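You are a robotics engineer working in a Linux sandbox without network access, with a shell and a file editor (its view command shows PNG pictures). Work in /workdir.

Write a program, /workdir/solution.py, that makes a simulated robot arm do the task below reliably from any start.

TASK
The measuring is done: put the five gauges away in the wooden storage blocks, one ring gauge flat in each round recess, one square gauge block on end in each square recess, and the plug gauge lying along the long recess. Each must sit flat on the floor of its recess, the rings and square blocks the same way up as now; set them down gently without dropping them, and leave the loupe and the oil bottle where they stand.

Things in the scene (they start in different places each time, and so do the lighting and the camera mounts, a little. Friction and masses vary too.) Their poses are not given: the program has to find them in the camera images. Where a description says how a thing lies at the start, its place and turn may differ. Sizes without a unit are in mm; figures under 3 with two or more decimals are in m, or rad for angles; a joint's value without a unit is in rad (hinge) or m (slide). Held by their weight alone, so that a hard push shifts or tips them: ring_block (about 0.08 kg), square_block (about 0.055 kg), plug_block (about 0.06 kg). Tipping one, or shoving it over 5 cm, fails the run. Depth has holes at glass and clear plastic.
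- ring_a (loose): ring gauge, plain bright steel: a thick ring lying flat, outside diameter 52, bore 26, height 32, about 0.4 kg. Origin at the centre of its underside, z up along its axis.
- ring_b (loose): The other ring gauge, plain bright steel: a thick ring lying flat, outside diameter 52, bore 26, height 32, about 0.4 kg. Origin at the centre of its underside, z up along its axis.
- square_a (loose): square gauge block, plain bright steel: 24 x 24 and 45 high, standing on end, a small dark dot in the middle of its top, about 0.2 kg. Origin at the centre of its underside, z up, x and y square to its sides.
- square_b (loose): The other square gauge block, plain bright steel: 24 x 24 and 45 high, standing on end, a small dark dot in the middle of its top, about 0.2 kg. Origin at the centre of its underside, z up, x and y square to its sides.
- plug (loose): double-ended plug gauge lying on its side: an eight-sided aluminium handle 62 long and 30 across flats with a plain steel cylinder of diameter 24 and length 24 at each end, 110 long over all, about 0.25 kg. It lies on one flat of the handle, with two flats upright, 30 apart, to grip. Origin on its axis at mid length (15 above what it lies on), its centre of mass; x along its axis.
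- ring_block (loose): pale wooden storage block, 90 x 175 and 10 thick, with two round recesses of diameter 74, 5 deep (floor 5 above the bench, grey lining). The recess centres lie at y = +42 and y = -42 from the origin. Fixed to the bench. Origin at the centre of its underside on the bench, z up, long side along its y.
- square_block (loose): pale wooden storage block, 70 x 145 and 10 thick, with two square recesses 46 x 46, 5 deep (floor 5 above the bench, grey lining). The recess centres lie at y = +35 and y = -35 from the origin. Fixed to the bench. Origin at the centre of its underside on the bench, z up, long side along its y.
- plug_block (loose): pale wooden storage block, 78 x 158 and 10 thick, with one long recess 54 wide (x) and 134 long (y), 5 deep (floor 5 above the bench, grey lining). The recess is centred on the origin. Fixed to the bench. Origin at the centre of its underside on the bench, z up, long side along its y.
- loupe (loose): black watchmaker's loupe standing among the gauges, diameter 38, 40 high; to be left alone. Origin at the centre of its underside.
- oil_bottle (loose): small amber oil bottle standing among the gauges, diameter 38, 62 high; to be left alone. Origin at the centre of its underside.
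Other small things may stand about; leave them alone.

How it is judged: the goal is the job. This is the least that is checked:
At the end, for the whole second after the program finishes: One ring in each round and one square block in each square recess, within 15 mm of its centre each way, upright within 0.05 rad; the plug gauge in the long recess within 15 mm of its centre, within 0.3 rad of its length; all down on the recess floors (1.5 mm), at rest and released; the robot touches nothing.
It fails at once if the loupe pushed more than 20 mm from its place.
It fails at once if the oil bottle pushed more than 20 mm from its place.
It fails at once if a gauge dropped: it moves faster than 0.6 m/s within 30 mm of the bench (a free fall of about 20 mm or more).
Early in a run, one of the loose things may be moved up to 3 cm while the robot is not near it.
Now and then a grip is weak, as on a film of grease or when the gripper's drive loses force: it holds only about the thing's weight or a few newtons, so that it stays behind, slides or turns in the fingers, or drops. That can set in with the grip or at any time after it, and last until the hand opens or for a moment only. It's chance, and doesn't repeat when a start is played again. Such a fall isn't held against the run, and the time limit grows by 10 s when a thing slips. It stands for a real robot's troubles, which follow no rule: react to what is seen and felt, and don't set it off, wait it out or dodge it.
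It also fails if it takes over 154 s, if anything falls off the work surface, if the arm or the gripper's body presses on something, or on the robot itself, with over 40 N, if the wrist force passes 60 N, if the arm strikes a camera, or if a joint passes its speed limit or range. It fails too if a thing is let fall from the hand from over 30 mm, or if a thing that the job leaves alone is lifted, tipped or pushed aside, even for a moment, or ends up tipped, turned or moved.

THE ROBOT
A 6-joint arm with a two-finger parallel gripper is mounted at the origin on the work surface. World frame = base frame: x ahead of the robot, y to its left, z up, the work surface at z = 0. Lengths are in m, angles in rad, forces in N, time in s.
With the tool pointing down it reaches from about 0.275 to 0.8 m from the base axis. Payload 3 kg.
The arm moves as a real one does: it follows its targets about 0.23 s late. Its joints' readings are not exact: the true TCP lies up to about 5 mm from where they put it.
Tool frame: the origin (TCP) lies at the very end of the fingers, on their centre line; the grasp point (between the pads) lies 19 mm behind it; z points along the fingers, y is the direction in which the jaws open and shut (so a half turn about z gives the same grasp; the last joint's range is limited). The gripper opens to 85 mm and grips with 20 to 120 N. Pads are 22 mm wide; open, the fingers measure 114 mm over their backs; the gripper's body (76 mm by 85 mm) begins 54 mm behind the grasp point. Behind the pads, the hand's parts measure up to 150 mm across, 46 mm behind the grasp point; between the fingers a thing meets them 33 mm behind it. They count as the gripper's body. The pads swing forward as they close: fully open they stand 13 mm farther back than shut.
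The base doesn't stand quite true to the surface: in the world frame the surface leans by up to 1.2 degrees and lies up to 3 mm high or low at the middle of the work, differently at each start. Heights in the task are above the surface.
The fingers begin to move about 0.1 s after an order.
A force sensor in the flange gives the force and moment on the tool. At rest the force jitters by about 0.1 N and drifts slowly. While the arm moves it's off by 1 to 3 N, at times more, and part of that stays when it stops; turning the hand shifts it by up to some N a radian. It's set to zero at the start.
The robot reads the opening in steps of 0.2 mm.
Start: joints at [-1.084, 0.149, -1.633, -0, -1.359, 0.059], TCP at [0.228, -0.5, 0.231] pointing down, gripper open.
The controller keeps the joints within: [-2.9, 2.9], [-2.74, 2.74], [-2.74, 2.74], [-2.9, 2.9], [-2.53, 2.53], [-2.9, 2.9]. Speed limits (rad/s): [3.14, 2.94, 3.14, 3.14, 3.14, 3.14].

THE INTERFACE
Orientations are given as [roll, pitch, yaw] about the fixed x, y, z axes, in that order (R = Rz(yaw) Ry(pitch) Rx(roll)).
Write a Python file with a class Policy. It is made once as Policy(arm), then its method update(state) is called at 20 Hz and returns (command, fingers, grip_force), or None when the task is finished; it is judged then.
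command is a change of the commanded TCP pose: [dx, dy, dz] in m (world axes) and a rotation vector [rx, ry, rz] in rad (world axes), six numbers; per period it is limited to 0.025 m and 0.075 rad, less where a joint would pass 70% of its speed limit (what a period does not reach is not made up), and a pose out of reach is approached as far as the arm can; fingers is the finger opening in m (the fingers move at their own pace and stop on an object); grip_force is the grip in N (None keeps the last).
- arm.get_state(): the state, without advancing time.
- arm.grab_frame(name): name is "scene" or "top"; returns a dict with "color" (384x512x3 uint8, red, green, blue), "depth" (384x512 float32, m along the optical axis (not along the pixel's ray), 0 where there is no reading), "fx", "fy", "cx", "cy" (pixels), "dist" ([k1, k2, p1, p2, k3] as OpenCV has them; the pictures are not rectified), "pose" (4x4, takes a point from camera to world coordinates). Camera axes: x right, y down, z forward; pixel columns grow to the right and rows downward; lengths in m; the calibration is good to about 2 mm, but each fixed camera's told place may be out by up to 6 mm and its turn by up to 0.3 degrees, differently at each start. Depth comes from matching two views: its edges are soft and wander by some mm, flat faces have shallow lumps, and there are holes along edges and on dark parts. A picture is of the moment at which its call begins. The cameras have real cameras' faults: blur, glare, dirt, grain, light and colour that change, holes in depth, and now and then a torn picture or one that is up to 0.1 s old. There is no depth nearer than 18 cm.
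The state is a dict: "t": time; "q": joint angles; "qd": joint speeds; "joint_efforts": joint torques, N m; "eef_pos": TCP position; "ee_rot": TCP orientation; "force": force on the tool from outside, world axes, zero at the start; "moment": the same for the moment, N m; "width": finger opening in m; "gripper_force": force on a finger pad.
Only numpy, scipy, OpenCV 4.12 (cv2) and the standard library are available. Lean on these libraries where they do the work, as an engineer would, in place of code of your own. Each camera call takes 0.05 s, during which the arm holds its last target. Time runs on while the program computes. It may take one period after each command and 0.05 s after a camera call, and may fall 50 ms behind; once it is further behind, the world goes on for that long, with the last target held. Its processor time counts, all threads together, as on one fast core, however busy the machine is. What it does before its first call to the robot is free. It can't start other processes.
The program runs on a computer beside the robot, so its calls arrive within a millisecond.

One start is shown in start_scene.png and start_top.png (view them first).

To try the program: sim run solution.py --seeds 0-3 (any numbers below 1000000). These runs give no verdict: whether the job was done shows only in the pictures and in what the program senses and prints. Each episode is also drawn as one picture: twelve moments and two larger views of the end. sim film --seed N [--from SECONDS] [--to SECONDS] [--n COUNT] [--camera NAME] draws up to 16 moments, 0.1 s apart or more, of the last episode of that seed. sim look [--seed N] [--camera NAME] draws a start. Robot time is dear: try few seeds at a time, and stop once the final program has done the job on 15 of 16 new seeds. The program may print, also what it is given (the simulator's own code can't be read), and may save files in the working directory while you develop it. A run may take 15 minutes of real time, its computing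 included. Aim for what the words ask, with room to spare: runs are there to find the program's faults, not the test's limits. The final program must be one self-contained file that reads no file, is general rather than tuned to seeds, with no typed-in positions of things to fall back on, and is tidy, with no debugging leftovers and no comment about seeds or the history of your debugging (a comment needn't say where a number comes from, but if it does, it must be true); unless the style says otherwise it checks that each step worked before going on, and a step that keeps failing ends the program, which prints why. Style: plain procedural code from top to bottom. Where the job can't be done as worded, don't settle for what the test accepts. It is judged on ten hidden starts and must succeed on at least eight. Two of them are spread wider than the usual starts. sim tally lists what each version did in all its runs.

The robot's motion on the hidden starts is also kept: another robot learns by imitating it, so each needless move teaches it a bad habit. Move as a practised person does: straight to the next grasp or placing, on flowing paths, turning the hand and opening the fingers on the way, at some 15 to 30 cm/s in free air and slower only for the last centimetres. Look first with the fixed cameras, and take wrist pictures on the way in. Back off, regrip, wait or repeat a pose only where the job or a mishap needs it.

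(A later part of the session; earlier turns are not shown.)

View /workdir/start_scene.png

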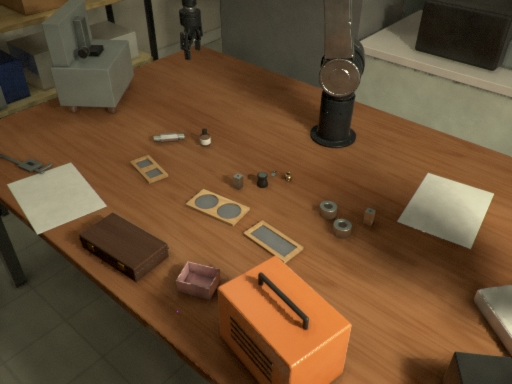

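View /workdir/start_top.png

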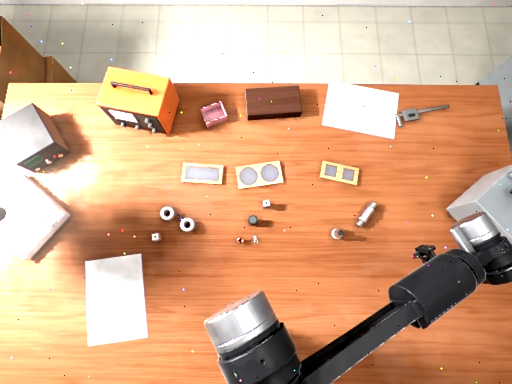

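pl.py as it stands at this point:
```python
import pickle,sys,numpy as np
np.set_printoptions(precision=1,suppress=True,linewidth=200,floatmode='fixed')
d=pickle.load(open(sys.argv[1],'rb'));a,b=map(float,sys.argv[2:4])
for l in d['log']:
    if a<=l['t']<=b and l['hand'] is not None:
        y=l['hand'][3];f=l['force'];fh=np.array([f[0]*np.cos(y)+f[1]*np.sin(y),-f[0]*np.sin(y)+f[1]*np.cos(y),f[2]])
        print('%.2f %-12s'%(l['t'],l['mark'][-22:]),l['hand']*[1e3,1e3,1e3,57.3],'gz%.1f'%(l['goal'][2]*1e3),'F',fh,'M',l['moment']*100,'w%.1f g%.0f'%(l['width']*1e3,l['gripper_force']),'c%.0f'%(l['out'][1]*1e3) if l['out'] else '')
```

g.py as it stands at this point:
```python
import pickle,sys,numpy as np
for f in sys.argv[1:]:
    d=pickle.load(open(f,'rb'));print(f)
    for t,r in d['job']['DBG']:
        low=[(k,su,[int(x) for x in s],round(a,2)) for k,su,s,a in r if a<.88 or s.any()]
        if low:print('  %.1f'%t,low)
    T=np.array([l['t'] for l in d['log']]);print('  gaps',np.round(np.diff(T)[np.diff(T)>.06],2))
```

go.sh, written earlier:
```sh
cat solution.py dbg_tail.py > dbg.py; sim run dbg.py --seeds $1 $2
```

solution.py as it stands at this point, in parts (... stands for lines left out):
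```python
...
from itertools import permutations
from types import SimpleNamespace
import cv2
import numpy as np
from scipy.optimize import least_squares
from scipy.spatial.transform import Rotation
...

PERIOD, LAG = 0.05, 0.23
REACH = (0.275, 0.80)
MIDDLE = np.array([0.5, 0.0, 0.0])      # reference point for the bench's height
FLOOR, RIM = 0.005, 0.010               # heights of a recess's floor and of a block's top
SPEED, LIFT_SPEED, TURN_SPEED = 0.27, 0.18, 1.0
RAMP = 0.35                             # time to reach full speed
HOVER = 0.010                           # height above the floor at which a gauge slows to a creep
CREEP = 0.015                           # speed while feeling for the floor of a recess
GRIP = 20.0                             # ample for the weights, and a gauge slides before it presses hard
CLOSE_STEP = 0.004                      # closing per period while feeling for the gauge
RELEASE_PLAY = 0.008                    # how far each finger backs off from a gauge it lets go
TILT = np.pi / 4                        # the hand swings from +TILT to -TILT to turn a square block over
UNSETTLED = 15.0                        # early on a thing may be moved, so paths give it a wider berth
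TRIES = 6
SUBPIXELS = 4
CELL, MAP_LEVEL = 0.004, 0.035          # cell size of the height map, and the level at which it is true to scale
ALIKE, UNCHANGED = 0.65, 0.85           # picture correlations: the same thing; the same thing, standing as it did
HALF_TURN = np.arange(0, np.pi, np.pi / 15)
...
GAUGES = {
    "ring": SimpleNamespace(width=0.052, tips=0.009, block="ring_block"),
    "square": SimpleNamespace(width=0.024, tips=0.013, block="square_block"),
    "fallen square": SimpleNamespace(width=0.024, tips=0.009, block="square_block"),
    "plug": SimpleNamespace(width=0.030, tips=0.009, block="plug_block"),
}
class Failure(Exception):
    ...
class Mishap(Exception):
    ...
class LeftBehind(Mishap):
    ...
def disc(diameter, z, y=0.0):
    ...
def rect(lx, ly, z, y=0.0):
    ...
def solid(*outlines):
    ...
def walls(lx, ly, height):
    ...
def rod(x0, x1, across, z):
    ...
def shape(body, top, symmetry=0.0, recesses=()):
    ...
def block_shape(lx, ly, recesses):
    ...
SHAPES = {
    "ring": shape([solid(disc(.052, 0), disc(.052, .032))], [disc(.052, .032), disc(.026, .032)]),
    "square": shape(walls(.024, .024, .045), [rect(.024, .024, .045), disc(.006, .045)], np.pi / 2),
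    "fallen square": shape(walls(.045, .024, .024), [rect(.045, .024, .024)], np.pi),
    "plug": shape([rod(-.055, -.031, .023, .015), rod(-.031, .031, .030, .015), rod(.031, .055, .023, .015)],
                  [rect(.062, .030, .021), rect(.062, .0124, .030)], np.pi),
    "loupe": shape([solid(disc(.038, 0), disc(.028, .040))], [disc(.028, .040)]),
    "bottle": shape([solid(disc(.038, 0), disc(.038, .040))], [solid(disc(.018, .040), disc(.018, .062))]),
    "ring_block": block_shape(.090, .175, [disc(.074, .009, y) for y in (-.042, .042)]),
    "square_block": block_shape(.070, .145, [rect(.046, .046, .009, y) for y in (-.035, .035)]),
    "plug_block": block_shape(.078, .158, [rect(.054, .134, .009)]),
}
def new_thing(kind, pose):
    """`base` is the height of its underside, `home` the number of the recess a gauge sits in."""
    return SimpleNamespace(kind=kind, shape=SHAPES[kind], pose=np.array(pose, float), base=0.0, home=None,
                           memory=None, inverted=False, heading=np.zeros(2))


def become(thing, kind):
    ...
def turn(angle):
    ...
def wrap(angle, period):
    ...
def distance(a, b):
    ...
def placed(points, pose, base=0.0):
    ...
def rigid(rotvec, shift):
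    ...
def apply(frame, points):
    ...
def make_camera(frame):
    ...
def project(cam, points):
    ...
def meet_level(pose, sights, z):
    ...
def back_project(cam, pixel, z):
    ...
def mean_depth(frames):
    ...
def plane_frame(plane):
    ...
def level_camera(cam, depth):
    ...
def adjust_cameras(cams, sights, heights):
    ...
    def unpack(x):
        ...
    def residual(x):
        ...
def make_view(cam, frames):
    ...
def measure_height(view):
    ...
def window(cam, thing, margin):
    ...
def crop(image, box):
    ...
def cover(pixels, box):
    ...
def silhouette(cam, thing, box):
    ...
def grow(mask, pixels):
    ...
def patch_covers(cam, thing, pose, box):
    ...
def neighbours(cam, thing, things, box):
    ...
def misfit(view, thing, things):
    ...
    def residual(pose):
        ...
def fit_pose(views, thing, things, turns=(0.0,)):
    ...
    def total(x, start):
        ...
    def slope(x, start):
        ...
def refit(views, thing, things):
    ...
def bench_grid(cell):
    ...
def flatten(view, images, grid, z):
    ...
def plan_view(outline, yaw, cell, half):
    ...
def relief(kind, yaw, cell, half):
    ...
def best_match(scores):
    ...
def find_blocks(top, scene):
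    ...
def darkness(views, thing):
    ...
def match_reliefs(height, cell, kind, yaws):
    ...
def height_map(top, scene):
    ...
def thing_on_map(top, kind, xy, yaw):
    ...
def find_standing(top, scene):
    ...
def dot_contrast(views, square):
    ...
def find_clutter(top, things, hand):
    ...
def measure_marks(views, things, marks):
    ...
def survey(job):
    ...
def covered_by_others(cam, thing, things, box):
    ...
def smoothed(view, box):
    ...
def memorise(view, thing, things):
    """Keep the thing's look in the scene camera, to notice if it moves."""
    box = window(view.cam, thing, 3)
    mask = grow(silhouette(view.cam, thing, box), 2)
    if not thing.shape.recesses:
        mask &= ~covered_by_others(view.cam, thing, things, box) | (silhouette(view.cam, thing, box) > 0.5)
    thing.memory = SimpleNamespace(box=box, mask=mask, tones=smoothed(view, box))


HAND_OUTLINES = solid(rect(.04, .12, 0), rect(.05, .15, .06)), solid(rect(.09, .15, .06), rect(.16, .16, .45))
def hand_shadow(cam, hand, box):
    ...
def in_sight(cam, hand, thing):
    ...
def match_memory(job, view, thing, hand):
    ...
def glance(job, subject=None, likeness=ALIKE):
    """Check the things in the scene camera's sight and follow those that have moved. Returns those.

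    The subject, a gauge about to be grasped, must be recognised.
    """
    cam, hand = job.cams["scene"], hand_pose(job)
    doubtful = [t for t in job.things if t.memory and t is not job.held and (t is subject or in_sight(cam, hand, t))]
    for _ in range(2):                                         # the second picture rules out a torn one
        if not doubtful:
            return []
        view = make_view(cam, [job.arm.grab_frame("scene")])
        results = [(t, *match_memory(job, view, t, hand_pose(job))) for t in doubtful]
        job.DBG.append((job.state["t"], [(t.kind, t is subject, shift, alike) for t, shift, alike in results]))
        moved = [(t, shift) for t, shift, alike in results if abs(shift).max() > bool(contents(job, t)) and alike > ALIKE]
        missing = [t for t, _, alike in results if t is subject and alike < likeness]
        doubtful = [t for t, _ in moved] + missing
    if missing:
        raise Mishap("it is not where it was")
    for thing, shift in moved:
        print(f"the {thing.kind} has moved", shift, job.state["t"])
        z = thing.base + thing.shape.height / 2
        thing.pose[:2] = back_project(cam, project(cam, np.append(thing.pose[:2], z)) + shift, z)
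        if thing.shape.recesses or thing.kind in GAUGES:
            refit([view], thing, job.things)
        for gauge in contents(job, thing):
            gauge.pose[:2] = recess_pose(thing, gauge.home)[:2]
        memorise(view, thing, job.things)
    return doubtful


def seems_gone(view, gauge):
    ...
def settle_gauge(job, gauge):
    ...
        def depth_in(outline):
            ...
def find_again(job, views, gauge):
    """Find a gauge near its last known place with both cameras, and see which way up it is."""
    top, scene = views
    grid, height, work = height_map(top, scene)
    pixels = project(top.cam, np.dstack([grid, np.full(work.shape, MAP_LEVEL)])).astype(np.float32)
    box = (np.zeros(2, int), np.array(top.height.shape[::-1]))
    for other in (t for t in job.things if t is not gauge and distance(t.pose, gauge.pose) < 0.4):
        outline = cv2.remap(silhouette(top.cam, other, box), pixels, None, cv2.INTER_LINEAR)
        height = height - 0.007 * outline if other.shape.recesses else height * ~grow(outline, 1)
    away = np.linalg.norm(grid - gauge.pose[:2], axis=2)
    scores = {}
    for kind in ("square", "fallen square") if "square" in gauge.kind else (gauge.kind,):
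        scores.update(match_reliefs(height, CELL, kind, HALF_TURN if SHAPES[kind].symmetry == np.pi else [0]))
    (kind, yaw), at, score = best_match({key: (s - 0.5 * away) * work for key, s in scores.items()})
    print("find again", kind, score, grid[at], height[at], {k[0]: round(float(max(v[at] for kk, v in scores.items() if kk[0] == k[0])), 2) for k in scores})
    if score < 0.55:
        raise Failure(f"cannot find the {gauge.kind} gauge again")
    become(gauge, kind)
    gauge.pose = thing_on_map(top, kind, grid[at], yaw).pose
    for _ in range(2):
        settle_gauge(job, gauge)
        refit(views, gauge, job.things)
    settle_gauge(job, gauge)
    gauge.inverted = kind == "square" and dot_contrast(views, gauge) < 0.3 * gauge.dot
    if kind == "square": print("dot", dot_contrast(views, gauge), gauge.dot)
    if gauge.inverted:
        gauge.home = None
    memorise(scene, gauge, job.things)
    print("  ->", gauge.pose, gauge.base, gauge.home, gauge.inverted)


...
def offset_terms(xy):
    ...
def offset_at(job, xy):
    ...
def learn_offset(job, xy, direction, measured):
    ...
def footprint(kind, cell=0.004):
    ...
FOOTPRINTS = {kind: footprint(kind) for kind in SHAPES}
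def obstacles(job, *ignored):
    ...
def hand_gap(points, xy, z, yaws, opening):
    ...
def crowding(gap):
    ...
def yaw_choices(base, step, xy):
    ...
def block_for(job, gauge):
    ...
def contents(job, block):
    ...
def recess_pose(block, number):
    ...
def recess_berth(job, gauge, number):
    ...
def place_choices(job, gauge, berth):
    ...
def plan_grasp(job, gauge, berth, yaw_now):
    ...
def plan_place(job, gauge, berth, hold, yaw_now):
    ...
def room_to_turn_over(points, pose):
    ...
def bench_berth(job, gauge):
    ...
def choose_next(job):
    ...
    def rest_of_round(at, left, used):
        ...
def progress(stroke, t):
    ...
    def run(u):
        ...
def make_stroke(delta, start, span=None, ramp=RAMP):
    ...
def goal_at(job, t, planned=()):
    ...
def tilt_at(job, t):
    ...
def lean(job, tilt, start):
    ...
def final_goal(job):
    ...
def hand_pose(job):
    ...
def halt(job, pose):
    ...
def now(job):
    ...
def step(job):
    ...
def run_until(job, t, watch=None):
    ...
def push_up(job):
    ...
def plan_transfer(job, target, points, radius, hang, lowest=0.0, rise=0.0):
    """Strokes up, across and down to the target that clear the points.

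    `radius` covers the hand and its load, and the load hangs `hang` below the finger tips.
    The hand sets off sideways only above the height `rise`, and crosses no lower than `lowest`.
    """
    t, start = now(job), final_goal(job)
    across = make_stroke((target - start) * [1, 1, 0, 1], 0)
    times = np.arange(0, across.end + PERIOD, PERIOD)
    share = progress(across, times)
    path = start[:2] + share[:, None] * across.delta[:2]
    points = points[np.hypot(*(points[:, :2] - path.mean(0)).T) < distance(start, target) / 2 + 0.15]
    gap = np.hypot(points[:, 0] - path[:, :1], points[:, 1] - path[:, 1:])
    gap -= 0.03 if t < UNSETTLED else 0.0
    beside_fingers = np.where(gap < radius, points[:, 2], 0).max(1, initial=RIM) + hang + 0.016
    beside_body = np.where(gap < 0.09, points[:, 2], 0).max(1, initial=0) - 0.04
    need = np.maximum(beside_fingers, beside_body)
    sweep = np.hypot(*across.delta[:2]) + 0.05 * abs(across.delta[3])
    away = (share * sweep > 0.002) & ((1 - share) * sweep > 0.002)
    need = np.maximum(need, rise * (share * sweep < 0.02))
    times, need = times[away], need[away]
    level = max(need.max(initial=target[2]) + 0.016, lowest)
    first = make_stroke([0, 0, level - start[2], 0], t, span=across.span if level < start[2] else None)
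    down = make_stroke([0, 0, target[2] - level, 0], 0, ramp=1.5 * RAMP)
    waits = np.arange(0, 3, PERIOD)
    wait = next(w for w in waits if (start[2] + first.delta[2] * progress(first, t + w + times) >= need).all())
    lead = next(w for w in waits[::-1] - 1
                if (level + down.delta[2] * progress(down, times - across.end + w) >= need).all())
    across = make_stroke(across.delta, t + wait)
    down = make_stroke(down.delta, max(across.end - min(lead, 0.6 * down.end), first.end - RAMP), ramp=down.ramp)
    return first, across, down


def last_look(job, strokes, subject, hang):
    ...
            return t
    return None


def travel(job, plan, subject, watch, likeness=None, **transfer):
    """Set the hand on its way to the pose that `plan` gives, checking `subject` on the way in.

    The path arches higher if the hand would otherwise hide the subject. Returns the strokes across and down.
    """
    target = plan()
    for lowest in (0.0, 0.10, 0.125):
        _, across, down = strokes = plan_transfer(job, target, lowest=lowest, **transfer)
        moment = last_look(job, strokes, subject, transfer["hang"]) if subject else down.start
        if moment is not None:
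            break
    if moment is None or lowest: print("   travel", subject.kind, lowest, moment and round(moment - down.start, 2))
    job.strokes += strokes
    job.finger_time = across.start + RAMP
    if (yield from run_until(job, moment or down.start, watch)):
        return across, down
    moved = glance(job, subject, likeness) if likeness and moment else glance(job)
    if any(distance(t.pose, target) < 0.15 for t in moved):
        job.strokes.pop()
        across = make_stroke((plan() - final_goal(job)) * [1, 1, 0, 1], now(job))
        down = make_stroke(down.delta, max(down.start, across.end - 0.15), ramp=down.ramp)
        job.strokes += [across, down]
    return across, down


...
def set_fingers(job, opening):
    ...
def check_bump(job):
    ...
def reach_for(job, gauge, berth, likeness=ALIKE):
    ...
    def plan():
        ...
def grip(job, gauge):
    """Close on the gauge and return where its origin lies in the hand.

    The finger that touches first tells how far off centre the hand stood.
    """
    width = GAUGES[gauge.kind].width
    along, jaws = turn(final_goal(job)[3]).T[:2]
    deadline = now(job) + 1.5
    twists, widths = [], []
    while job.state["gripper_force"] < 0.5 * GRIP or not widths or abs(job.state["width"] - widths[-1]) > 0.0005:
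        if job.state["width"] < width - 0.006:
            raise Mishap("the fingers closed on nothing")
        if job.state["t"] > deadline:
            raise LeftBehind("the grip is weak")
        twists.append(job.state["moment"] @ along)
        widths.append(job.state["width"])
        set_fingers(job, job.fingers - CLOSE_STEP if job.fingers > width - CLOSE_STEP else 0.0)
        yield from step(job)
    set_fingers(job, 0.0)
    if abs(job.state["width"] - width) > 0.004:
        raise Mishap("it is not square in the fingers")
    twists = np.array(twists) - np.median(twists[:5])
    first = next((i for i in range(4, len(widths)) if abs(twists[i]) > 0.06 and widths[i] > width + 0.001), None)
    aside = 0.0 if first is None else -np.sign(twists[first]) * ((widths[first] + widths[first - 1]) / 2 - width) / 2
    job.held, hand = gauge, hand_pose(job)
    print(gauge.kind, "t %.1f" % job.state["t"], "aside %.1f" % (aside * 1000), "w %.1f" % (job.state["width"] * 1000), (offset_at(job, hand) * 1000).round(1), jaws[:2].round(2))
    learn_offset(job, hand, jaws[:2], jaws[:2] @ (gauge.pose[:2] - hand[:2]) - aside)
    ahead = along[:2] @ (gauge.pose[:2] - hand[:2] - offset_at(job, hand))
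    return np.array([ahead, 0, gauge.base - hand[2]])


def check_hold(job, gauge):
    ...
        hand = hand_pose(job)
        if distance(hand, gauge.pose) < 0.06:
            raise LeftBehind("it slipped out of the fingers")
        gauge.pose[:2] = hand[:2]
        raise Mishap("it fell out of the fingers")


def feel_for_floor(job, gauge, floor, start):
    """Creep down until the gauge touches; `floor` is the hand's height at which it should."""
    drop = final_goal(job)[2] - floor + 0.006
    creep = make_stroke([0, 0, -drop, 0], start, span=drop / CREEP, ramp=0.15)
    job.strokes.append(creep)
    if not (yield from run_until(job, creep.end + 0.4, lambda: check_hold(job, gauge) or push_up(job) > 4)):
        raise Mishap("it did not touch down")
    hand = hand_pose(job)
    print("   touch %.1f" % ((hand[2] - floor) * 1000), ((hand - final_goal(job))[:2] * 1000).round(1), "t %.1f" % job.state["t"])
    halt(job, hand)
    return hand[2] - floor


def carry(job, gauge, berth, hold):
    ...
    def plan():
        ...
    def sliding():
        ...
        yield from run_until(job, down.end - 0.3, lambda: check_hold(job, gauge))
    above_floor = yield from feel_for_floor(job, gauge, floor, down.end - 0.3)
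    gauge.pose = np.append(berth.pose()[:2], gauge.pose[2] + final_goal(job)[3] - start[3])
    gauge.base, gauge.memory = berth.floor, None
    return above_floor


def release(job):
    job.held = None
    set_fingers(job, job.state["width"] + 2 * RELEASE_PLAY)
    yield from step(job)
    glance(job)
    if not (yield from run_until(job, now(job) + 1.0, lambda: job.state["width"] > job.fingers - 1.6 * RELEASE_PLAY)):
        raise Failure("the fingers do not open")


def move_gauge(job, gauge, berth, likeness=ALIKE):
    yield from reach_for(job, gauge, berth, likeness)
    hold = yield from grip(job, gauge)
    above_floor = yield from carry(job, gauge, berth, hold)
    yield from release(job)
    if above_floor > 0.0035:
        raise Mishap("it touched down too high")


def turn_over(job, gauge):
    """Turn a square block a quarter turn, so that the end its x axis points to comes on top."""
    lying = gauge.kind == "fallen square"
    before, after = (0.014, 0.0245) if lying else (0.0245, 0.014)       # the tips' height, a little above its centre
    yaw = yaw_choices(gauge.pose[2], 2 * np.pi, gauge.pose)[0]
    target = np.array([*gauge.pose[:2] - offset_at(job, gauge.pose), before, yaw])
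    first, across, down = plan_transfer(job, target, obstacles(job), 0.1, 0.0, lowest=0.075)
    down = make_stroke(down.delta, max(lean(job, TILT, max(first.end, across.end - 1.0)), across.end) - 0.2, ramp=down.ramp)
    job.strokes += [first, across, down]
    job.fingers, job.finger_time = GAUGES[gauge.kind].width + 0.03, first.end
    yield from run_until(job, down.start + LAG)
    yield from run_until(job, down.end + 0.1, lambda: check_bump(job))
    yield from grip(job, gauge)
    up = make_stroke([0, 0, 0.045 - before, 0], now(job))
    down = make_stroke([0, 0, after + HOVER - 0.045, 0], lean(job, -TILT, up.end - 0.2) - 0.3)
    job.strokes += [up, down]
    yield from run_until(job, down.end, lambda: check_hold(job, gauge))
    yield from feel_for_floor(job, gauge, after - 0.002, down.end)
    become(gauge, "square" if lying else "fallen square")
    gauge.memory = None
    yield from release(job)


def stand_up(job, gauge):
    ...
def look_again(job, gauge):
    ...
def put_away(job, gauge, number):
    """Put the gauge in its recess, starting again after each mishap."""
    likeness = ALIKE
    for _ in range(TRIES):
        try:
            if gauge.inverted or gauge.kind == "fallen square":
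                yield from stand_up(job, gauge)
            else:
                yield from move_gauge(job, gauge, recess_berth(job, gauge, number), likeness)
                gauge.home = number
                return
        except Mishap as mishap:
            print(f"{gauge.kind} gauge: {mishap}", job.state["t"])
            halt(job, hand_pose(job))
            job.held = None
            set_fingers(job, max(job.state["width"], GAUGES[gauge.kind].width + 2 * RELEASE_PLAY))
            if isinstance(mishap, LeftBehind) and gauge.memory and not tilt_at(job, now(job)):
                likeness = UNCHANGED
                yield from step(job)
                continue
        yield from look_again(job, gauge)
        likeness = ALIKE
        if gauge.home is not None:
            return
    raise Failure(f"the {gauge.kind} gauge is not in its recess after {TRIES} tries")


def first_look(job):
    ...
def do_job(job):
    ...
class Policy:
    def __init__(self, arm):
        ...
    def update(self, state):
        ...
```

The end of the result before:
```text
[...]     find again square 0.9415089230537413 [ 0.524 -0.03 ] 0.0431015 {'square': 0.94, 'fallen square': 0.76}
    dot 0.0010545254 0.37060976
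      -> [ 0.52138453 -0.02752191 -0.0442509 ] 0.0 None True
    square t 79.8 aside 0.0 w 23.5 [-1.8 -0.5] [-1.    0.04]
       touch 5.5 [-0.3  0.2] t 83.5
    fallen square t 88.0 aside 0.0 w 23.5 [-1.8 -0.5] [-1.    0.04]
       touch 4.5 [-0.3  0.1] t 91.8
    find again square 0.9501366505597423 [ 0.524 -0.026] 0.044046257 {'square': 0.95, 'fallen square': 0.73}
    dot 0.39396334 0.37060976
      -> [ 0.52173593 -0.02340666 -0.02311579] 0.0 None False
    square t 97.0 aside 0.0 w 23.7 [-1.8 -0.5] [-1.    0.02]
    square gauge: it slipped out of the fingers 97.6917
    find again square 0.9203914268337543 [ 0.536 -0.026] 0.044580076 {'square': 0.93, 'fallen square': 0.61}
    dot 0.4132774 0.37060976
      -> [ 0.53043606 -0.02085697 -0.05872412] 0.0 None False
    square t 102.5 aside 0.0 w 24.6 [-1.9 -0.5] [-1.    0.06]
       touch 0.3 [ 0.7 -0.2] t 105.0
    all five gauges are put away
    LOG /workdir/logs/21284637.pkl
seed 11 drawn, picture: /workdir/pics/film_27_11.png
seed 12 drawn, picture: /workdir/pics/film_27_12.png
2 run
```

```bash
cd /workdir; python3 - <<'E'
import pickle,numpy as np
for f in('logs/21258825.pkl','logs/21284637.pkl'):
  d=pickle.load(open(f,'rb'));print(f)
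  print([(round(l['t'],2),l['mark'][-18:],int(np.linalg.norm(l['force']))) for l in d['log'] if np.linalg.norm(l['force'])>30])
E
python3 pl.py logs/21258825.pkl 71.5 77.3 | awk 'NR%3==0' | cut -c1-150; python3 pl.py logs/21284637.pkl 97.5 98.6 | cut -c1-150; python3 g.py logs/21284637.pkl|head -30
```

View /workdir/pics/film_27_11.png

```text
logs/21258825.pkl
[(12.55, 'move_gauge/release', 43), (12.6, 'move_gauge/release', 57), (30.1, 'move_gauge/release', 37), (30.15, 'move_gauge/release', 52), (49.45, 'move_gauge/release', 31), (56.15, 'move_gauge/release', 49)]
logs/21284637.pkl
[(11.72, 'move_gauge/release', 34), (11.77, 'move_gauge/release', 33), (29.67, 'move_gauge/release', 33), (63.72, 'move_gauge/release', 34)]
71.64 way/stand_up/turn_over [378.7 -63.6  40.6  83.7] gz25.0 F [ 5.1 -0.9 -1.4] M [48.5 -6.2 -2.8] w54.1 g0 c54
71.79 way/stand_up/turn_over [378.6 -63.5  30.3  83.7] gz24.5 F [ 5.3 -0.8 -1.3] M [49.9 -4.8 -2.6] w54.1 g0 c54
71.94 tand_up/turn_over/grip [378.9 -63.2  26.7  83.7] gz24.5 F [ 5.3 -1.3 -1.6] M [50.1 -6.6 -2.9] w54.1 g0 c42
72.09 tand_up/turn_over/grip [379.2 -63.1  25.7  83.6] gz24.5 F [ 5.2 -1.2 -1.4] M [49.0 -5.5 -2.9] w42.2 g0 c30
72.24 tand_up/turn_over/grip [379.2 -63.0  25.4  83.6] gz24.5 F [ 4.8 -1.0 -1.2] M [48.7 -5.4 -1.9] w30.3 g0 c18
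72.39 way/stand_up/turn_over [379.3 -63.1  25.3  83.6] gz24.5 F [5.8 0.5 3.2] M [ -6.7  31.7 -23.1] w23.5 g23 c0
72.54 way/stand_up/turn_over [379.3 -63.1  25.3  83.6] gz26.6 F [5.9 0.8 4.3] M [-14.5  29.2 -21.6] w23.5 g23 c0
72.69 way/stand_up/turn_over [379.3 -63.1  25.3  83.6] gz36.3 F [6.1 0.5 4.6] M [-14.9  29.7 -21.0] w23.5 g23 c0
72.84 way/stand_up/turn_over [380.3 -63.2  29.5  84.0] gz44.1 F [ 5.2 -1.0 -4.0] M [73.0 -7.3 -1.1] w23.5 g22 c0
72.99 way/stand_up/turn_over [381.6 -62.3  39.8  83.8] gz45.0 F [ 4.2 -0.8 -2.8] M [65.7 -5.5 -3.3] w23.5 g22 c0
73.14 way/stand_up/turn_over [381.5 -60.4  45.9  84.1] gz45.0 F [ 5.6 -1.3 -2.9] M [65.4 -5.3 -3.5] w23.5 g22 c0
73.29 way/stand_up/turn_over [380.5 -60.5  46.2  84.3] gz45.0 F [ 4.7 -1.1 -3.3] M [60.6 -7.7 -1.5] w23.5 g22 c0
73.44 way/stand_up/turn_over [380.1 -60.7  46.6  84.4] gz45.0 F [ 5.5 -1.3 -1.9] M [51.1 -5.5 -2.8] w23.5 g22 c0
73.59 way/stand_up/turn_over [379.6 -60.7  46.6  84.5] gz45.0 F [ 4.2 -0.7 -2.8] M [42.3 -5.5 -2.1] w23.5 g22 c0
73.74 way/stand_up/turn_over [379.2 -60.7  46.6  84.6] gz45.0 F [ 4.3 -0.6 -1.4] M [29.6 -4.0 -2.3] w23.5 g22 c0
73.89 way/stand_up/turn_over [377.6 -60.8  45.8  84.7] gz45.0 F [ 4.1 -2.1 -1.2] M [18.2 -3.5 -1.8] w23.5 g22 c0
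74.04 way/stand_up/turn_over [372.6 -60.7  42.9  84.7] gz45.0 F [ 4.1 -1.0 -1.5] M [ 7.4  2.2 -1.9] w23.5 g22 c0
74.19 way/stand_up/turn_over [375.6 -60.6  44.2  84.7] gz45.0 F [ 2.4 -1.2 -1.1] M [-4.4 -1.8 -2.1] w23.5 g22 c0
74.34 way/stand_up/turn_over [377.4 -60.9  46.7  84.7] gz45.0 F [ 2.1 -1.0 -1.6] M [-16.4   1.3  -2.1] w23.5 g22 c0
74.49 way/stand_up/turn_over [377.4 -60.9  46.6  84.8] gz45.0 F [ 2.1 -0.9 -0.7] M [-26.8   2.4  -1.6] w23.5 g22 c0
74.64 way/stand_up/turn_over [377.5 -60.8  46.7  84.8] gz45.0 F [ 2.0 -0.2 -1.4] M [-38.1   3.5  -0.0] w23.5 g22 c0
74.79 way/stand_up/turn_over [377.9 -60.7  46.8  84.9] gz45.0 F [ 1.4 -0.5 -0.8] M [-47.9   6.6  -2.3] w23.5 g22 c0
74.94 way/stand_up/turn_over [378.4 -60.7  46.8  84.9] gz41.6 F [-0.0 -1.0 -0.4] M [-55.8   7.3  -0.6] w23.5 g22 c0
75.09 way/stand_up/turn_over [378.9 -61.3  44.5  84.9] gz30.9 F [-0.3 -1.4 -0.4] M [-63.3   8.1  -1.0] w23.5 g22 c0
75.24 way/stand_up/turn_over [379.4 -61.8  37.5  85.0] gz24.4 F [-0.1 -1.0 -0.4] M [-67.1   7.6  -1.7] w23.5 g22 c0
75.39 rn_over/feel_for_floor [379.0 -61.9  29.9  84.8] gz23.8 F [ 0.2 -1.8 -1.0] M [-68.3   8.0  -0.6] w23.5 g22 c0
75.54 rn_over/feel_for_floor [378.6 -62.1  26.5  84.6] gz21.9 F [-0.5 -1.2 -1.0] M [-66.8   9.1  -2.1] w23.5 g22 c0
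75.69 rn_over/feel_for_floor [378.3 -62.1  24.7  84.6] gz19.6 F [-0.2 -1.2 -0.7] M [-64.3   8.8   0.4] w23.5 g22 c0
75.84 rn_over/feel_for_floor [378.8 -62.8  21.9  84.5] gz17.4 F [-0.2 -0.8 -1.1] M [-67.5   8.5  -2.5] w23.5 g22 c0
75.99 rn_over/feel_for_floor [378.9 -63.0  19.3  84.5] gz15.1 F [-0.2 -0.9 -1.4] M [-67.2   9.3  -1.1] w23.5 g22 c0
76.14 rn_over/feel_for_floor [379.0 -63.1  17.0  84.5] gz12.9 F [ 0.3 -1.0 -0.2] M [-67.6   8.7  -1.3] w23.5 g22 c0
76.29 rn_over/feel_for_floor [379.1 -63.1  14.6  84.5] gz10.6 F [ 0.1 -1.5 -0.2] M [-68.1   8.6  -0.9] w23.5 g22 c0
76.44 rn_over/feel_for_floor [379.1 -63.2  12.3  84.5] gz8.4 F [-0.0 -0.7 -0.9] M [-66.4   7.8  -0.8] w23.5 g22 c0
76.59 rn_over/feel_for_floor [379.1 -63.2  10.1  84.5] gz6.3 F [-0.4 -1.3 -0.8] M [-66.3   8.7  -1.7] w23.5 g22 c0
76.74 rn_over/feel_for_floor [379.1 -63.2   8.0  84.5] gz6.0 F [-0.3 -1.2 -0.9] M [-66.8   9.5  -1.4] w23.5 g22 c0
76.89 rn_over/feel_for_floor [379.0 -63.1   6.9  84.5] gz6.0 F [-0.3 -0.9 -0.9] M [-68.3   9.6  -1.5] w23.5 g22 c0
77.04 rn_over/feel_for_floor [379.1 -63.2   6.7  84.5] gz6.0 F [-0.3 -1.1 -1.0] M [-67.8   7.9  -1.4] w23.5 g22 c0
77.19 put_away/look_again [379.2 -63.2   6.6  84.5] gz7.9 F [-0.1 -1.0 -1.0] M [-67.1   9.1   1.6] w23.5 g22 c40
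97.54 ove_gauge/carry/travel [521.7 -20.9  37.7  88.4] gz79.6 F [-0.6 -0.1 -1.2] M [-4.6 22.4 -3.2] w24.0 g4 c0
97.59 ove_gauge/carry/travel [526.2 -18.5  46.6  88.3] gz86.3 F [-0.5 -0.3 -0.3] M [-2.2 19.7 -0.4] w23.7 g6 c0
97.64 ove_gauge/carry/travel [532.2 -14.9  55.5  88.0] gz91.2 F [-1.1 -0.6  0.3] M [-0.9  9.4 -1.0] w18.9 g0 c0
97.69 put_away/look_again [540.0 -10.3  65.2  87.7] gz65.2 F [ 0.4 -1.0  0.9] M [-2.5  9.1 -4.0] w10.8 g0 c40
97.74 put_away/look_again [549.2  -4.6  74.9  87.3] gz65.4 F [ 0.7 -2.1  1.6] M [-1.1 11.0 -3.4] w2.8 g0 c40
97.79 put_away/look_again [558.5   1.3  82.7  87.0] gz66.5 F [ 0.5 -2.0  1.5] M [ 8.8 -0.4  0.3] w0.0 g0 c40
97.84 put_away/look_again [564.8   5.4  86.6  86.9] gz69.1 F [ 1.2 -3.4  1.7] M [11.2 -5.1 -1.1] w5.9 g0 c40
97.89 put_away/look_again [565.8   6.3  86.4  86.9] gz73.6 F [ 0.2 -2.0 -0.1] M [ 5.6 13.7 -1.3] w13.4 g0 c40
97.94 put_away/look_again [562.2   5.6  83.8  87.1] gz80.0 F [ 2.0 -2.5  0.2] M [ 8.6  3.6 -3.0] w20.8 g0 c40
97.99 put_away/look_again [555.1   1.7  79.4  87.3] gz87.9 F [ 1.0 -2.4  0.3] M [ 5.9  6.7 -3.4] w28.4 g0 c40
98.04 put_away/look_again [547.1  -4.9  76.8  87.4] gz96.7 F [ 0.8 -2.1 -1.7] M [ 2.6  8.4 -5.8] w35.8 g0 c40
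98.09 put_away/look_again [539.8 -13.2  77.5  87.4] gz105.4 F [ 1.2 -1.6 -0.7] M [ 1.4 13.3 -5.2] w39.9 g0 c40
98.14 put_away/look_again [534.8 -22.6  81.1  87.2] gz113.0 F [-0.6 -1.4 -0.4] M [ 3.7  6.9 -2.5] w40.1 g0 c40
98.19 put_away/look_again [530.2 -33.0  86.9  87.0] gz118.9 F [ 0.6 -2.2 -0.1] M [ 1.5 10.3 -6.5] w40.1 g0 c40
98.24 put_away/look_again [524.8 -44.0  93.6  86.7] gz122.9 F [ 1.0 -1.8  0.1] M [ 0.0  6.5 -3.3] w40.1 g0 c40
98.29 put_away/look_again [519.2 -55.5 100.5  86.4] gz125.1 F [ 0.3 -2.0  0.4] M [ 1.9 11.1 -3.6] w40.1 g0 c40
98.34 put_away/look_again [513.7 -67.4 106.9  86.1] gz125.9 F [ 0.9 -1.2  1.0] M [-0.1  8.2 -4.3] w40.1 g0 c40
98.39 put_away/look_again [508.3 -79.4 112.3  85.7] gz126.0 F [ 1.3 -1.5  0.4] M [-2.1  7.9 -6.3] w40.1 g0 c40
98.44 put_away/look_again [502.7 -91.5 116.6  85.3] gz126.0 F [ 1.0 -2.6  0.9] M [-0.7 13.8 -7.1] w40.1 g0 c40
98.49 put_away/look_again [ 496.9 -103.7  119.7   84.9] gz126.0 F [ 0.5 -1.4 -0.1] M [-0.0  7.8 -3.9] w40.1 g0 c40
98.54 put_away/look_again [ 491.1 -116.0  121.7   84.5] gz126.0 F [-0.1 -1.5  1.3] M [ 2.9 11.7 -2.9] w40.1 g0 c40
98.59 put_away/look_again [ 485.2 -128.3  123.1   84.1] gz126.0 F [ 0.5 -2.4 -0.5] M [-0.9  9.2 -3.8] w40.1 g0 c40
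logs/21284637.pkl
  8.0 [('square', False, [-2, 5], 0.98)]
  8.0 [('square', False, [-2, 5], 0.98)]
  58.2 [('plug_block', False, [-1, 0], 0.98)]
  59.0 [('plug_block', False, [-1, 0], 0.98)]
  105.0 [('plug_block', False, [-1, 0], 0.98)]
  gaps [1.07 0.1  0.15 0.1  0.1  0.1  0.5  0.1  0.1  0.1  0.5  0.1  0.1  0.1
 0.1  0.1  0.1  0.1  0.1  0.1  0.1  0.1  0.1  0.1  0.1  0.1  0.1  0.62
 0.1  0.1  0.61 0.1  0.61 0.1  0.1  0.1 ]
```

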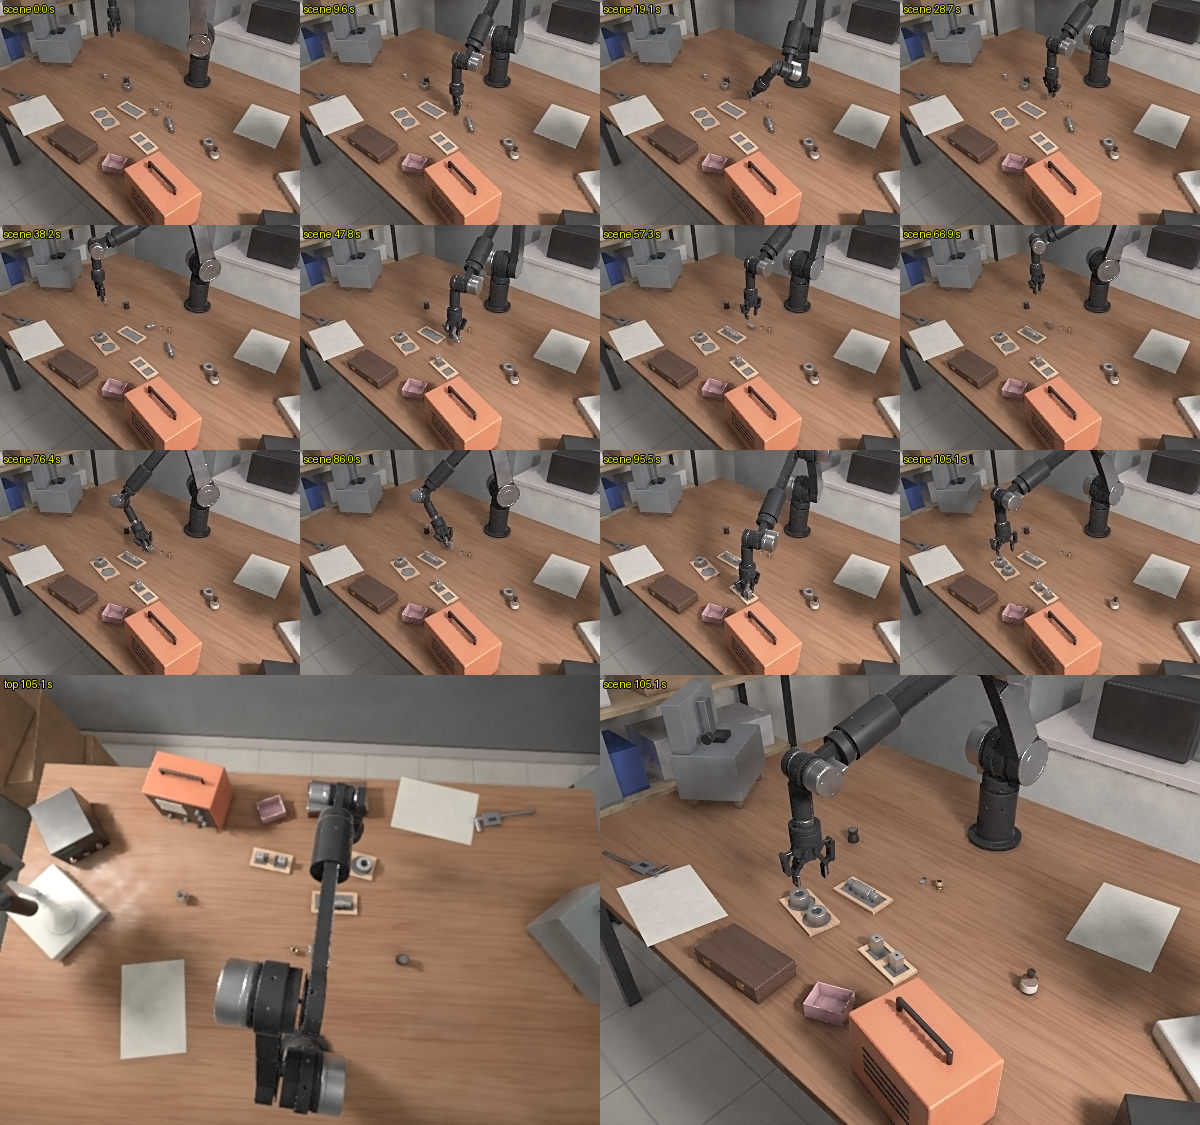

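```bash
cd /workdir; python3 - <<'E'
import pickle,numpy as np,glob,itertools
for f in sorted(glob.glob('logs/2*.pkl')):
  try:d=pickle.load(open(f,'rb'))
  except: continue
  o=[]
  for k,g in itertools.groupby(d['log'],lambda l:'carry' in l['mark'] or l['mark'].endswith('travel') and l['gripper_force']>5 or 'feel_for' in l['mark']):
    g=list(g)
    if k and len(g)>20:
      w=np.array([l['width'] for l in g])*1e3;p=np.array([l['gripper_force'] for l in g]);o.append('%.1f[%+.1f %+.1f|%+.0f %+.0f]'%(w[0],(w-w[0]).min(),(w-w[0]).max(),(p-p[0]).min(),(p-p[0]).max()))
  print(f[-12:],*o)
E
```

```text
20220594.pkl
20425349.pkl 29.5[+0.0 +0.0|-1 +0] 24.0[+0.0 +0.0|-1 +0] 51.9[-0.2 +0.0|-0 +3] 23.7[+0.0 +0.0|-1 +0] 51.7[-0.2 +0.0|-0 +3]
20430332.pkl 50.2[-0.2 +0.0|-0 +0] 51.7[+0.0 +0.0|-0 +3] 23.7[+0.0 +0.0|-1 +0] 29.5[-0.2 +0.0|-1 +1] 23.7[+0.0 +0.0|-1 +0]
20432756.pkl 51.9[-0.2 +0.0|-0 +3] 50.2[-0.2 +0.0|-0 +0] 23.7[+0.0 +0.0|-1 +0] 23.7[-0.2 +0.0|-12 +7] 29.5[+0.0 +0.0|-1 +0]
20569512.pkl 29.5[+0.0 +0.0|-0 +0] 51.7[+0.0 +0.0|-0 +2] 51.3[-0.2 +0.0|-0 +2] 23.7[+0.0 +0.0|-1 +0] 23.7[+0.0 +0.0|-1 +0]
20836503.pkl 51.5[-0.2 +0.0|-0 +3] 29.5[+0.0 +0.0|-1 +0] 50.9[+0.0 +0.0|-0 +2] 23.7[+0.0 +0.0|-1 +0] 24.2[+0.0 +0.0|-1 +0]
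20838122.pkl 50.9[-0.2 +0.0|-0 +1] 23.7[+0.0 +0.0|-1 +0] 52.2[-0.2 +0.0|-0 +3] 29.5[+0.0 +0.0|-1 +0] 23.7[+0.0 +0.0|-1 +0]
20840615.pkl 51.7[-0.2 +0.0|-0 +3] 23.7[+0.0 +0.0|-1 +0] 23.7[+0.0 +0.0|-1 +1] 29.5[+0.0 +0.0|-1 +0] 51.5[-0.2 +0.0|-0 +1]
20855373.pkl 23.7[+0.0 +0.0|-1 +0] 51.3[+0.0 +0.0|-0 +2] 23.7[+0.0 +0.0|-1 +0] 29.5[+0.0 +0.0|-1 +0] 50.2[+0.0 +0.0|-1 +0]
20892904.pkl 24.6[+0.0 +0.0|-0 +0] 51.5[-0.2 +0.0|-0 +3] 51.9[-0.2 +0.0|+0 +3] 24.4[+0.0 +0.0|-0 +0] 29.5[+0.0 +0.0|-2 +0]
20921862.pkl 23.7[+0.0 +0.0|-1 +0] 29.5[+0.0 +0.0|-1 +0] 50.2[-0.2 +0.0|-1 +0] 51.9[-0.2 +0.0|+0 +2] 24.0[+0.0 +0.0|-1 +0]
21258825.pkl 23.7[+0.0 +0.0|-1 +0] 23.5[+0.0 +0.0|-2 +0] 50.2[+0.0 +0.0|-1 +0] 23.7[+0.0 +0.0|-1 +0] 29.5[+0.0 +0.0|-1 +0] 23.5[+0.0 +0.0|-1 +0] 23.5[+0.0 +0.0|-0 +0] 23.5[+0.0 +0.0|-0 +0] 23.3[+0.0 +0.0|-0 +0] 23.7[+0.0 +0.0|-1 +0] 50.2[-0.2 +0.0|-0 +0]
21284637.pkl 23.7[+0.0 +0.0|-1 +0] 23.7[-0.2 +0.0|-1 +0] 51.3[+0.0 +0.0|+0 +2] 29.5[+0.0 +0.0|-1 +0] 50.7[+0.0 +0.0|-0 +2] 23.7[+0.0 +0.0|-1 +0] 23.5[+0.0 +0.0|-1 +0] 23.5[+0.0 +0.0|-0 +0] 24.6[+0.0 +0.0|-0 +0]
```

```bash
cd /workdir; python3 - <<'E'
import re
s=open('solution.py').read()
def sub(a,b,new):
    global s
    i=s.index(a); j=s.index(b,i) if b else len(s)
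    s=s[:i]+new+s[j:]
def rep(a,b):
    global s
    assert a in s,a
    s=s.replace(a,b)
def dropline(a):
    global s
    L=s.split('\n');n=len(L);L=[l for l in L if a not in l];assert len(L)==n-1,a;s='\n'.join(L)
for a in ['job.DBG.append','print("find again"','print("dot"','print("  ->"','print("   travel"','print(gauge.kind, "t %','print("   touch']:dropline(a)
rep(', DBG=[]','')
rep('has moved", shift, job.state["t"])','has moved")')
rep('{mishap}", job.state["t"])','{mishap}")')
sub('HOVER = 0.010','GRIP =','''HOVER = 0.022                           # height above the floor from which a gauge is lowered slowly
LOWERING, CREEP = 0.04, 0.013           # speeds from there, and while feeling for the floor
''')
sub('def feel_for_floor','def release','''def feel_for_floor(job, gauge, floor, start, pace=1.0):
    """Lower the gauge ever more slowly until it touches; `floor` is the hand's height at which it should.

    Returns how far above that it touched.
    """
    drop = final_goal(job)[2] - floor - 0.005
    lower = make_stroke([0, 0, -drop, 0], start, span=drop / (pace * LOWERING), ramp=0.2)
    creep = make_stroke([0, 0, -0.018, 0], lower.end - 0.2, span=0.018 / (pace * CREEP), ramp=0.2)
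    job.strokes += [lower, creep]
    if not (yield from run_until(job, creep.end + LAG, lambda: check_hold(job, gauge) or push_up(job) > 4)):
        raise Mishap("it did not touch down")
    hand = hand_pose(job)
    halt(job, hand)
    return hand[2] - floor


def carry(job, gauge, berth, hold):
    """Carry the gauge to the berth and lower it until it touches. Returns how far above the floor that was."""
    width, pinch, start = job.state["width"], job.state["gripper_force"], hand_pose(job)
    gauge.heading = berth.pose()[:2] - gauge.pose[:2]

    def plan():
        return plan_place(job, gauge, berth, hold, final_goal(job)[3]) + [0, 0, HOVER, 0]

    def has_slid():
        check_hold(job, gauge)
        return abs(job.state["width"] - width) > 0.00035 or abs(job.state["gripper_force"] - pinch) > 5

    # A gauge that stays behind is not dragged over if the tips are above it before the hand sets off.
    across, down = yield from travel(job, plan, berth.block, lambda: check_hold(job, gauge),
                                     points=obstacles(job, gauge), radius=gauge.shape.radius + 0.025,
                                     hang=-hold[2], rise=gauge.base + gauge.shape.height)
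    floor = final_goal(job)[2] - HOVER
    pace = 1.0 if berth.block else 0.45                        # the bare bench is stiffer to touch than a block
    if (yield from run_until(job, down.end - 0.35, has_slid)):
        print(f"{gauge.kind} gauge: it has slid in the fingers")
        job.strokes.pop()
        slack = gauge.shape.height + hold[2] - 0.01            # how much lower it may hang now
        down = make_stroke([0, 0, min(down.delta[2] + slack, 0), 0], max(across.end - 0.3, now(job)), ramp=down.ramp)
        job.strokes.append(down)
        pace *= 0.7
        yield from run_until(job, down.end - 0.35, lambda: check_hold(job, gauge))
    above_floor = yield from feel_for_floor(job, gauge, floor, down.end - 0.35, pace)
    gauge.pose = np.append(berth.pose()[:2], gauge.pose[2] + final_goal(job)[3] - start[3])
    gauge.base, gauge.memory = berth.floor, None
    return above_floor


''')
rep('''    if above_floor > 0.0035:
        raise Mishap("it touched down too high")''','''    if not -0.005 < above_floor < 0.0035:
        raise Mishap("it did not touch down at the height of the floor")''')
sub("    up = make_stroke([0, 0, 0.045 - before","    become(gauge, \"square\" if lying",'''    up = make_stroke([0, 0, 0.045 - before, 0], now(job))
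    job.strokes.append(up)
    yield from run_until(job, lean(job, -TILT, up.end - 0.2) - 0.1, lambda: check_hold(job, gauge))
    yield from feel_for_floor(job, gauge, after, now(job), 0.7)
''')
rep("and not tilt_at(job, now(job)):","and abs(tilt_at(job, now(job))) < 0.01:")
# arch only for a subject that may have moved since it was last seen
rep("thing.memory = SimpleNamespace(box=box, mask=mask, tones=smoothed(view, box))","thing.memory = SimpleNamespace(box=box, mask=mask, tones=smoothed(view, box))")
rep("        moved = [(t, shift)","""        for thing, _, alike in results:
            thing.settled |= alike > ALIKE and job.state["t"] > UNSETTLED
        moved = [(t, shift)""")
rep("memory=None, inverted=False","memory=None, settled=False, inverted=False")
rep('''        if moment is not None:
            break''','''        if moment is not None or subject.settled:
            break''')
rep("The path arches higher if the hand would otherwise hide the subject. Returns the strokes across and down.","The path arches higher if the hand would hide a subject that may have moved. Returns the strokes across and down.")
rep("                likeness = UNCHANGED\n","                likeness, gauge.settled = UNCHANGED, False\n")
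rep("    memorise(scene, gauge, job.things)\n","    memorise(scene, gauge, job.things)\n    gauge.settled = now(job) > UNSETTLED\n")
rep("max(across.end - min(lead, 0.6 * down.end), first.end - RAMP)","max(across.end - min(lead, 0.35 if lowest else 0.6 * down.end), first.end - RAMP)")
open('solution.py','w').write(s)
d=open('dbg_tail.py').read()
d=d.replace("_P=Policy",'''_ff,_lo,_fa,_mm,_ll=feel_for_floor,learn_offset,find_again,match_memory,last_look
def feel_for_floor(job,g,*a):
    r=yield from _ff(job,g,*a); print('   %s touch %.1f t %.1f'%(g.kind,r*1e3,job.state['t'])); return r
def learn_offset(job,xy,d,m):
    print('  grip t %.1f w %.1f innov %.1f'%(job.state['t'],job.state['width']*1e3,1e3*(m-d@offset_at(job,xy)))); _lo(job,xy,d,m)
def find_again(job,v,g):
    _fa(job,v,g); print('  found',g.kind,g.pose.round(3),round(g.base,4),g.home,g.inverted,job.state['t'])
def match_memory(job,v,t,h):
    r=_mm(job,v,t,h); job.__dict__.setdefault('DBG',[]).append((job.state['t'],[(t.kind,False,*r)])); return r
def last_look(job,s,sub,hang):
    r=_ll(job,s,sub,hang)
    if r is None and not sub.settled and s[-1].delta[2]<-0.1: print('  NO LOOK',sub.kind)
    return r
_P=Policy''')
open('dbg_tail.py','w').write(d)
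E
rm logs/*; sh go.sh 13-20
```

```text
seed 13: ran (35.68 s, 0.48 s of it while the program computed)
  peaks (forces smoothed over 0.04 s; joint_speed as a share of its limit): {'wrist_N': 17.5, 'joint_speed': 0.29}
  printed:
      grip t 3.3 w 50.9 innov 0.0
    the plug_block has moved
       ring touch 0.2 t 7.8
      grip t 10.7 w 23.7 innov -0.1
       square touch -1.0 t 14.1
      grip t 17.2 w 50.2 innov -0.2
       ring touch 0.4 t 20.4
      grip t 23.0 w 24.8 innov -0.2
       square touch -0.6 t 26.4
      grip t 29.6 w 29.5 innov -0.7
       plug touch -0.2 t 32.7
    all five gauges are put away
    LOG /workdir/logs/21423617.pkl
seed 14: ran (30.34 s, 0.59 s of it while the program computed)
  peaks (forces smoothed over 0.04 s; joint_speed as a share of its limit): {'wrist_N': 23.43, 'joint_speed': 0.4}
  printed:
      grip t 3.7 w 29.5 innov 0.3
       plug touch -0.3 t 6.7
      grip t 9.4 w 51.7 innov -5.9
       ring touch 0.8 t 12.2
      grip t 14.9 w 23.7 innov -0.3
       square touch 0.2 t 17.4
      grip t 20.1 w 23.7 innov -0.9
       square touch -0.4 t 22.3
      grip t 24.6 w 51.9 innov -0.3
       ring touch 0.8 t 27.3
    all five gauges are put away
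    LOG /workdir/logs/21418190.pkl
seed 15: ran (33.27 s, 0.53 s of it while the program computed)
  peaks (forces smoothed over 0.04 s; joint_speed as a share of its limit): {'wrist_N': 22.48, 'joint_speed': 0.3}
  printed:
    the ring has moved
      grip t 3.9 w 50.9 innov -0.6
       ring touch -0.2 t 6.3
      grip t 9.1 w 24.6 innov -0.6
       square touch 0.0 t 12.6
      grip t 15.6 w 23.7 innov -0.3
       square touch 0.5 t 18.5
      grip t 21.6 w 51.5 innov -0.2
       ring touch 1.5 t 25.1
      grip t 28.0 w 29.5 innov -0.6
       plug touch 0.4 t 30.3
    all five gauges are put away
    LOG /workdir/logs/21420011.pkl
seed 16: ran (32.0 s, 0.55 s of it while the program computed)
  peaks (forces smoothed over 0.04 s; joint_speed as a share of its limit): {'wrist_N': 16.19, 'joint_speed': 0.32}
  printed:
      grip t 3.5 w 23.7 innov -0.1
    the ring_block has moved
       square touch 0.4 t 6.9
      grip t 10.2 w 51.3 innov -0.5
       ring touch 1.0 t 12.8
      grip t 15.6 w 51.5 innov -0.3
       ring touch 0.1 t 18.4
      grip t 20.9 w 23.7 innov 2.6
       square touch 0.3 t 23.3
      grip t 26.4 w 29.5 innov -0.7
       plug touch 0.6 t 29.1
    all five gauges are put away
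    LOG /workdir/logs/21419064.pkl
seed 17: ran (31.71 s, 0.46 s of it while the program computed)
  peaks (forces smoothed over 0.04 s; joint_speed as a share of its limit): {'wrist_N': 19.98, 'joint_speed': 0.46}
  printed:
      grip t 3.2 w 51.9 innov -0.5
    the square_block has moved
       ring touch 0.5 t 5.8
      grip t 8.8 w 50.9 innov -0.2
       ring touch 1.2 t 11.7
      grip t 14.6 w 29.5 innov 1.0
       plug touch 0.2 t 17.7
      grip t 20.6 w 23.7 innov -0.1
       square touch 1.0 t 23.5
      grip t 26.2 w 23.7 innov -0.6
       square touch 0.8 t 28.8
    all five gauges are put away
    LOG /workdir/logs/21476771.pkl
seed 18: ran (32.77 s, 0.42 s of it while the program computed)
  peaks (forces smoothed over 0.04 s; joint_speed as a share of its limit): {'wrist_N': 16.91, 'joint_speed': 0.31}
  printed:
      grip t 3.2 w 52.2 innov -0.1
    the plug_block has moved
       ring touch -0.0 t 6.1
      grip t 9.1 w 29.5 innov -7.0
       plug touch -1.2 t 12.9
      grip t 16.1 w 23.7 innov -0.4
       square touch 0.2 t 18.8
      grip t 21.7 w 23.7 innov -0.1
       square touch -0.0 t 24.7
      grip t 27.0 w 51.9 innov -0.5
       ring touch 1.0 t 29.8
    all five gauges are put away
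    LOG /workdir/logs/21477810.pkl
seed 19: ran (33.73 s, 0.53 s of it while the program computed)
  peaks (forces smoothed over 0.04 s; joint_speed as a share of its limit): {'wrist_N': 21.75, 'joint_speed': 0.38}
  printed:
    the square_block has moved
      grip t 3.5 w 51.3 innov -3.4
       ring touch -0.6 t 7.3
      grip t 10.0 w 29.5 innov -0.6
       plug touch 1.0 t 13.1
      grip t 16.0 w 23.7 innov -0.5
       square touch -0.2 t 20.5
      grip t 22.9 w 52.2 innov -0.4
       ring touch 1.5 t 25.5
      grip t 27.8 w 23.7 innov -0.3
       square touch -0.0 t 30.8
    all five gauges are put away
    LOG /workdir/logs/21480100.pkl
seed 20: ran (36.82 s, 0.47 s of it while the program computed)
  peaks (forces smoothed over 0.04 s; joint_speed as a share of its limit): {'wrist_N': 19.42, 'joint_speed': 0.27}
  printed:
      grip t 3.9 w 29.5 innov 0.5
    plug gauge: it slipped out of the fingers
    the square has moved
      grip t 6.6 w 29.5 innov 0.5
       plug touch 1.2 t 10.5
      grip t 14.0 w 23.7 innov 0.3
       square touch 1.3 t 17.1
      grip t 19.8 w 23.7 innov 0.0
       square touch 0.8 t 22.3
      grip t 25.0 w 51.9 innov -2.6
       ring touch -1.7 t 29.1
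      grip t 31.4 w 52.2 innov 0.8
       ring touch 0.2 t 33.9
    all five gauges are put away
    LOG /workdir/logs/21493855.pkl
seed 13 drawn, picture: /workdir/pics/film_35_13.png
seed 14 drawn, picture: /workdir/pics/film_35_14.png
seed 15 drawn, picture: /workdir/pics/film_35_15.png
seed 16 drawn, picture: /workdir/pics/film_35_16.png
seed 17 drawn, picture: /workdir/pics/film_35_17.png
seed 18 drawn, picture: /workdir/pics/film_35_18.png
seed 19 drawn, picture: /workdir/pics/film_35_19.png
seed 20 drawn, picture: /workdir/pics/film_35_20.png
8 run
```

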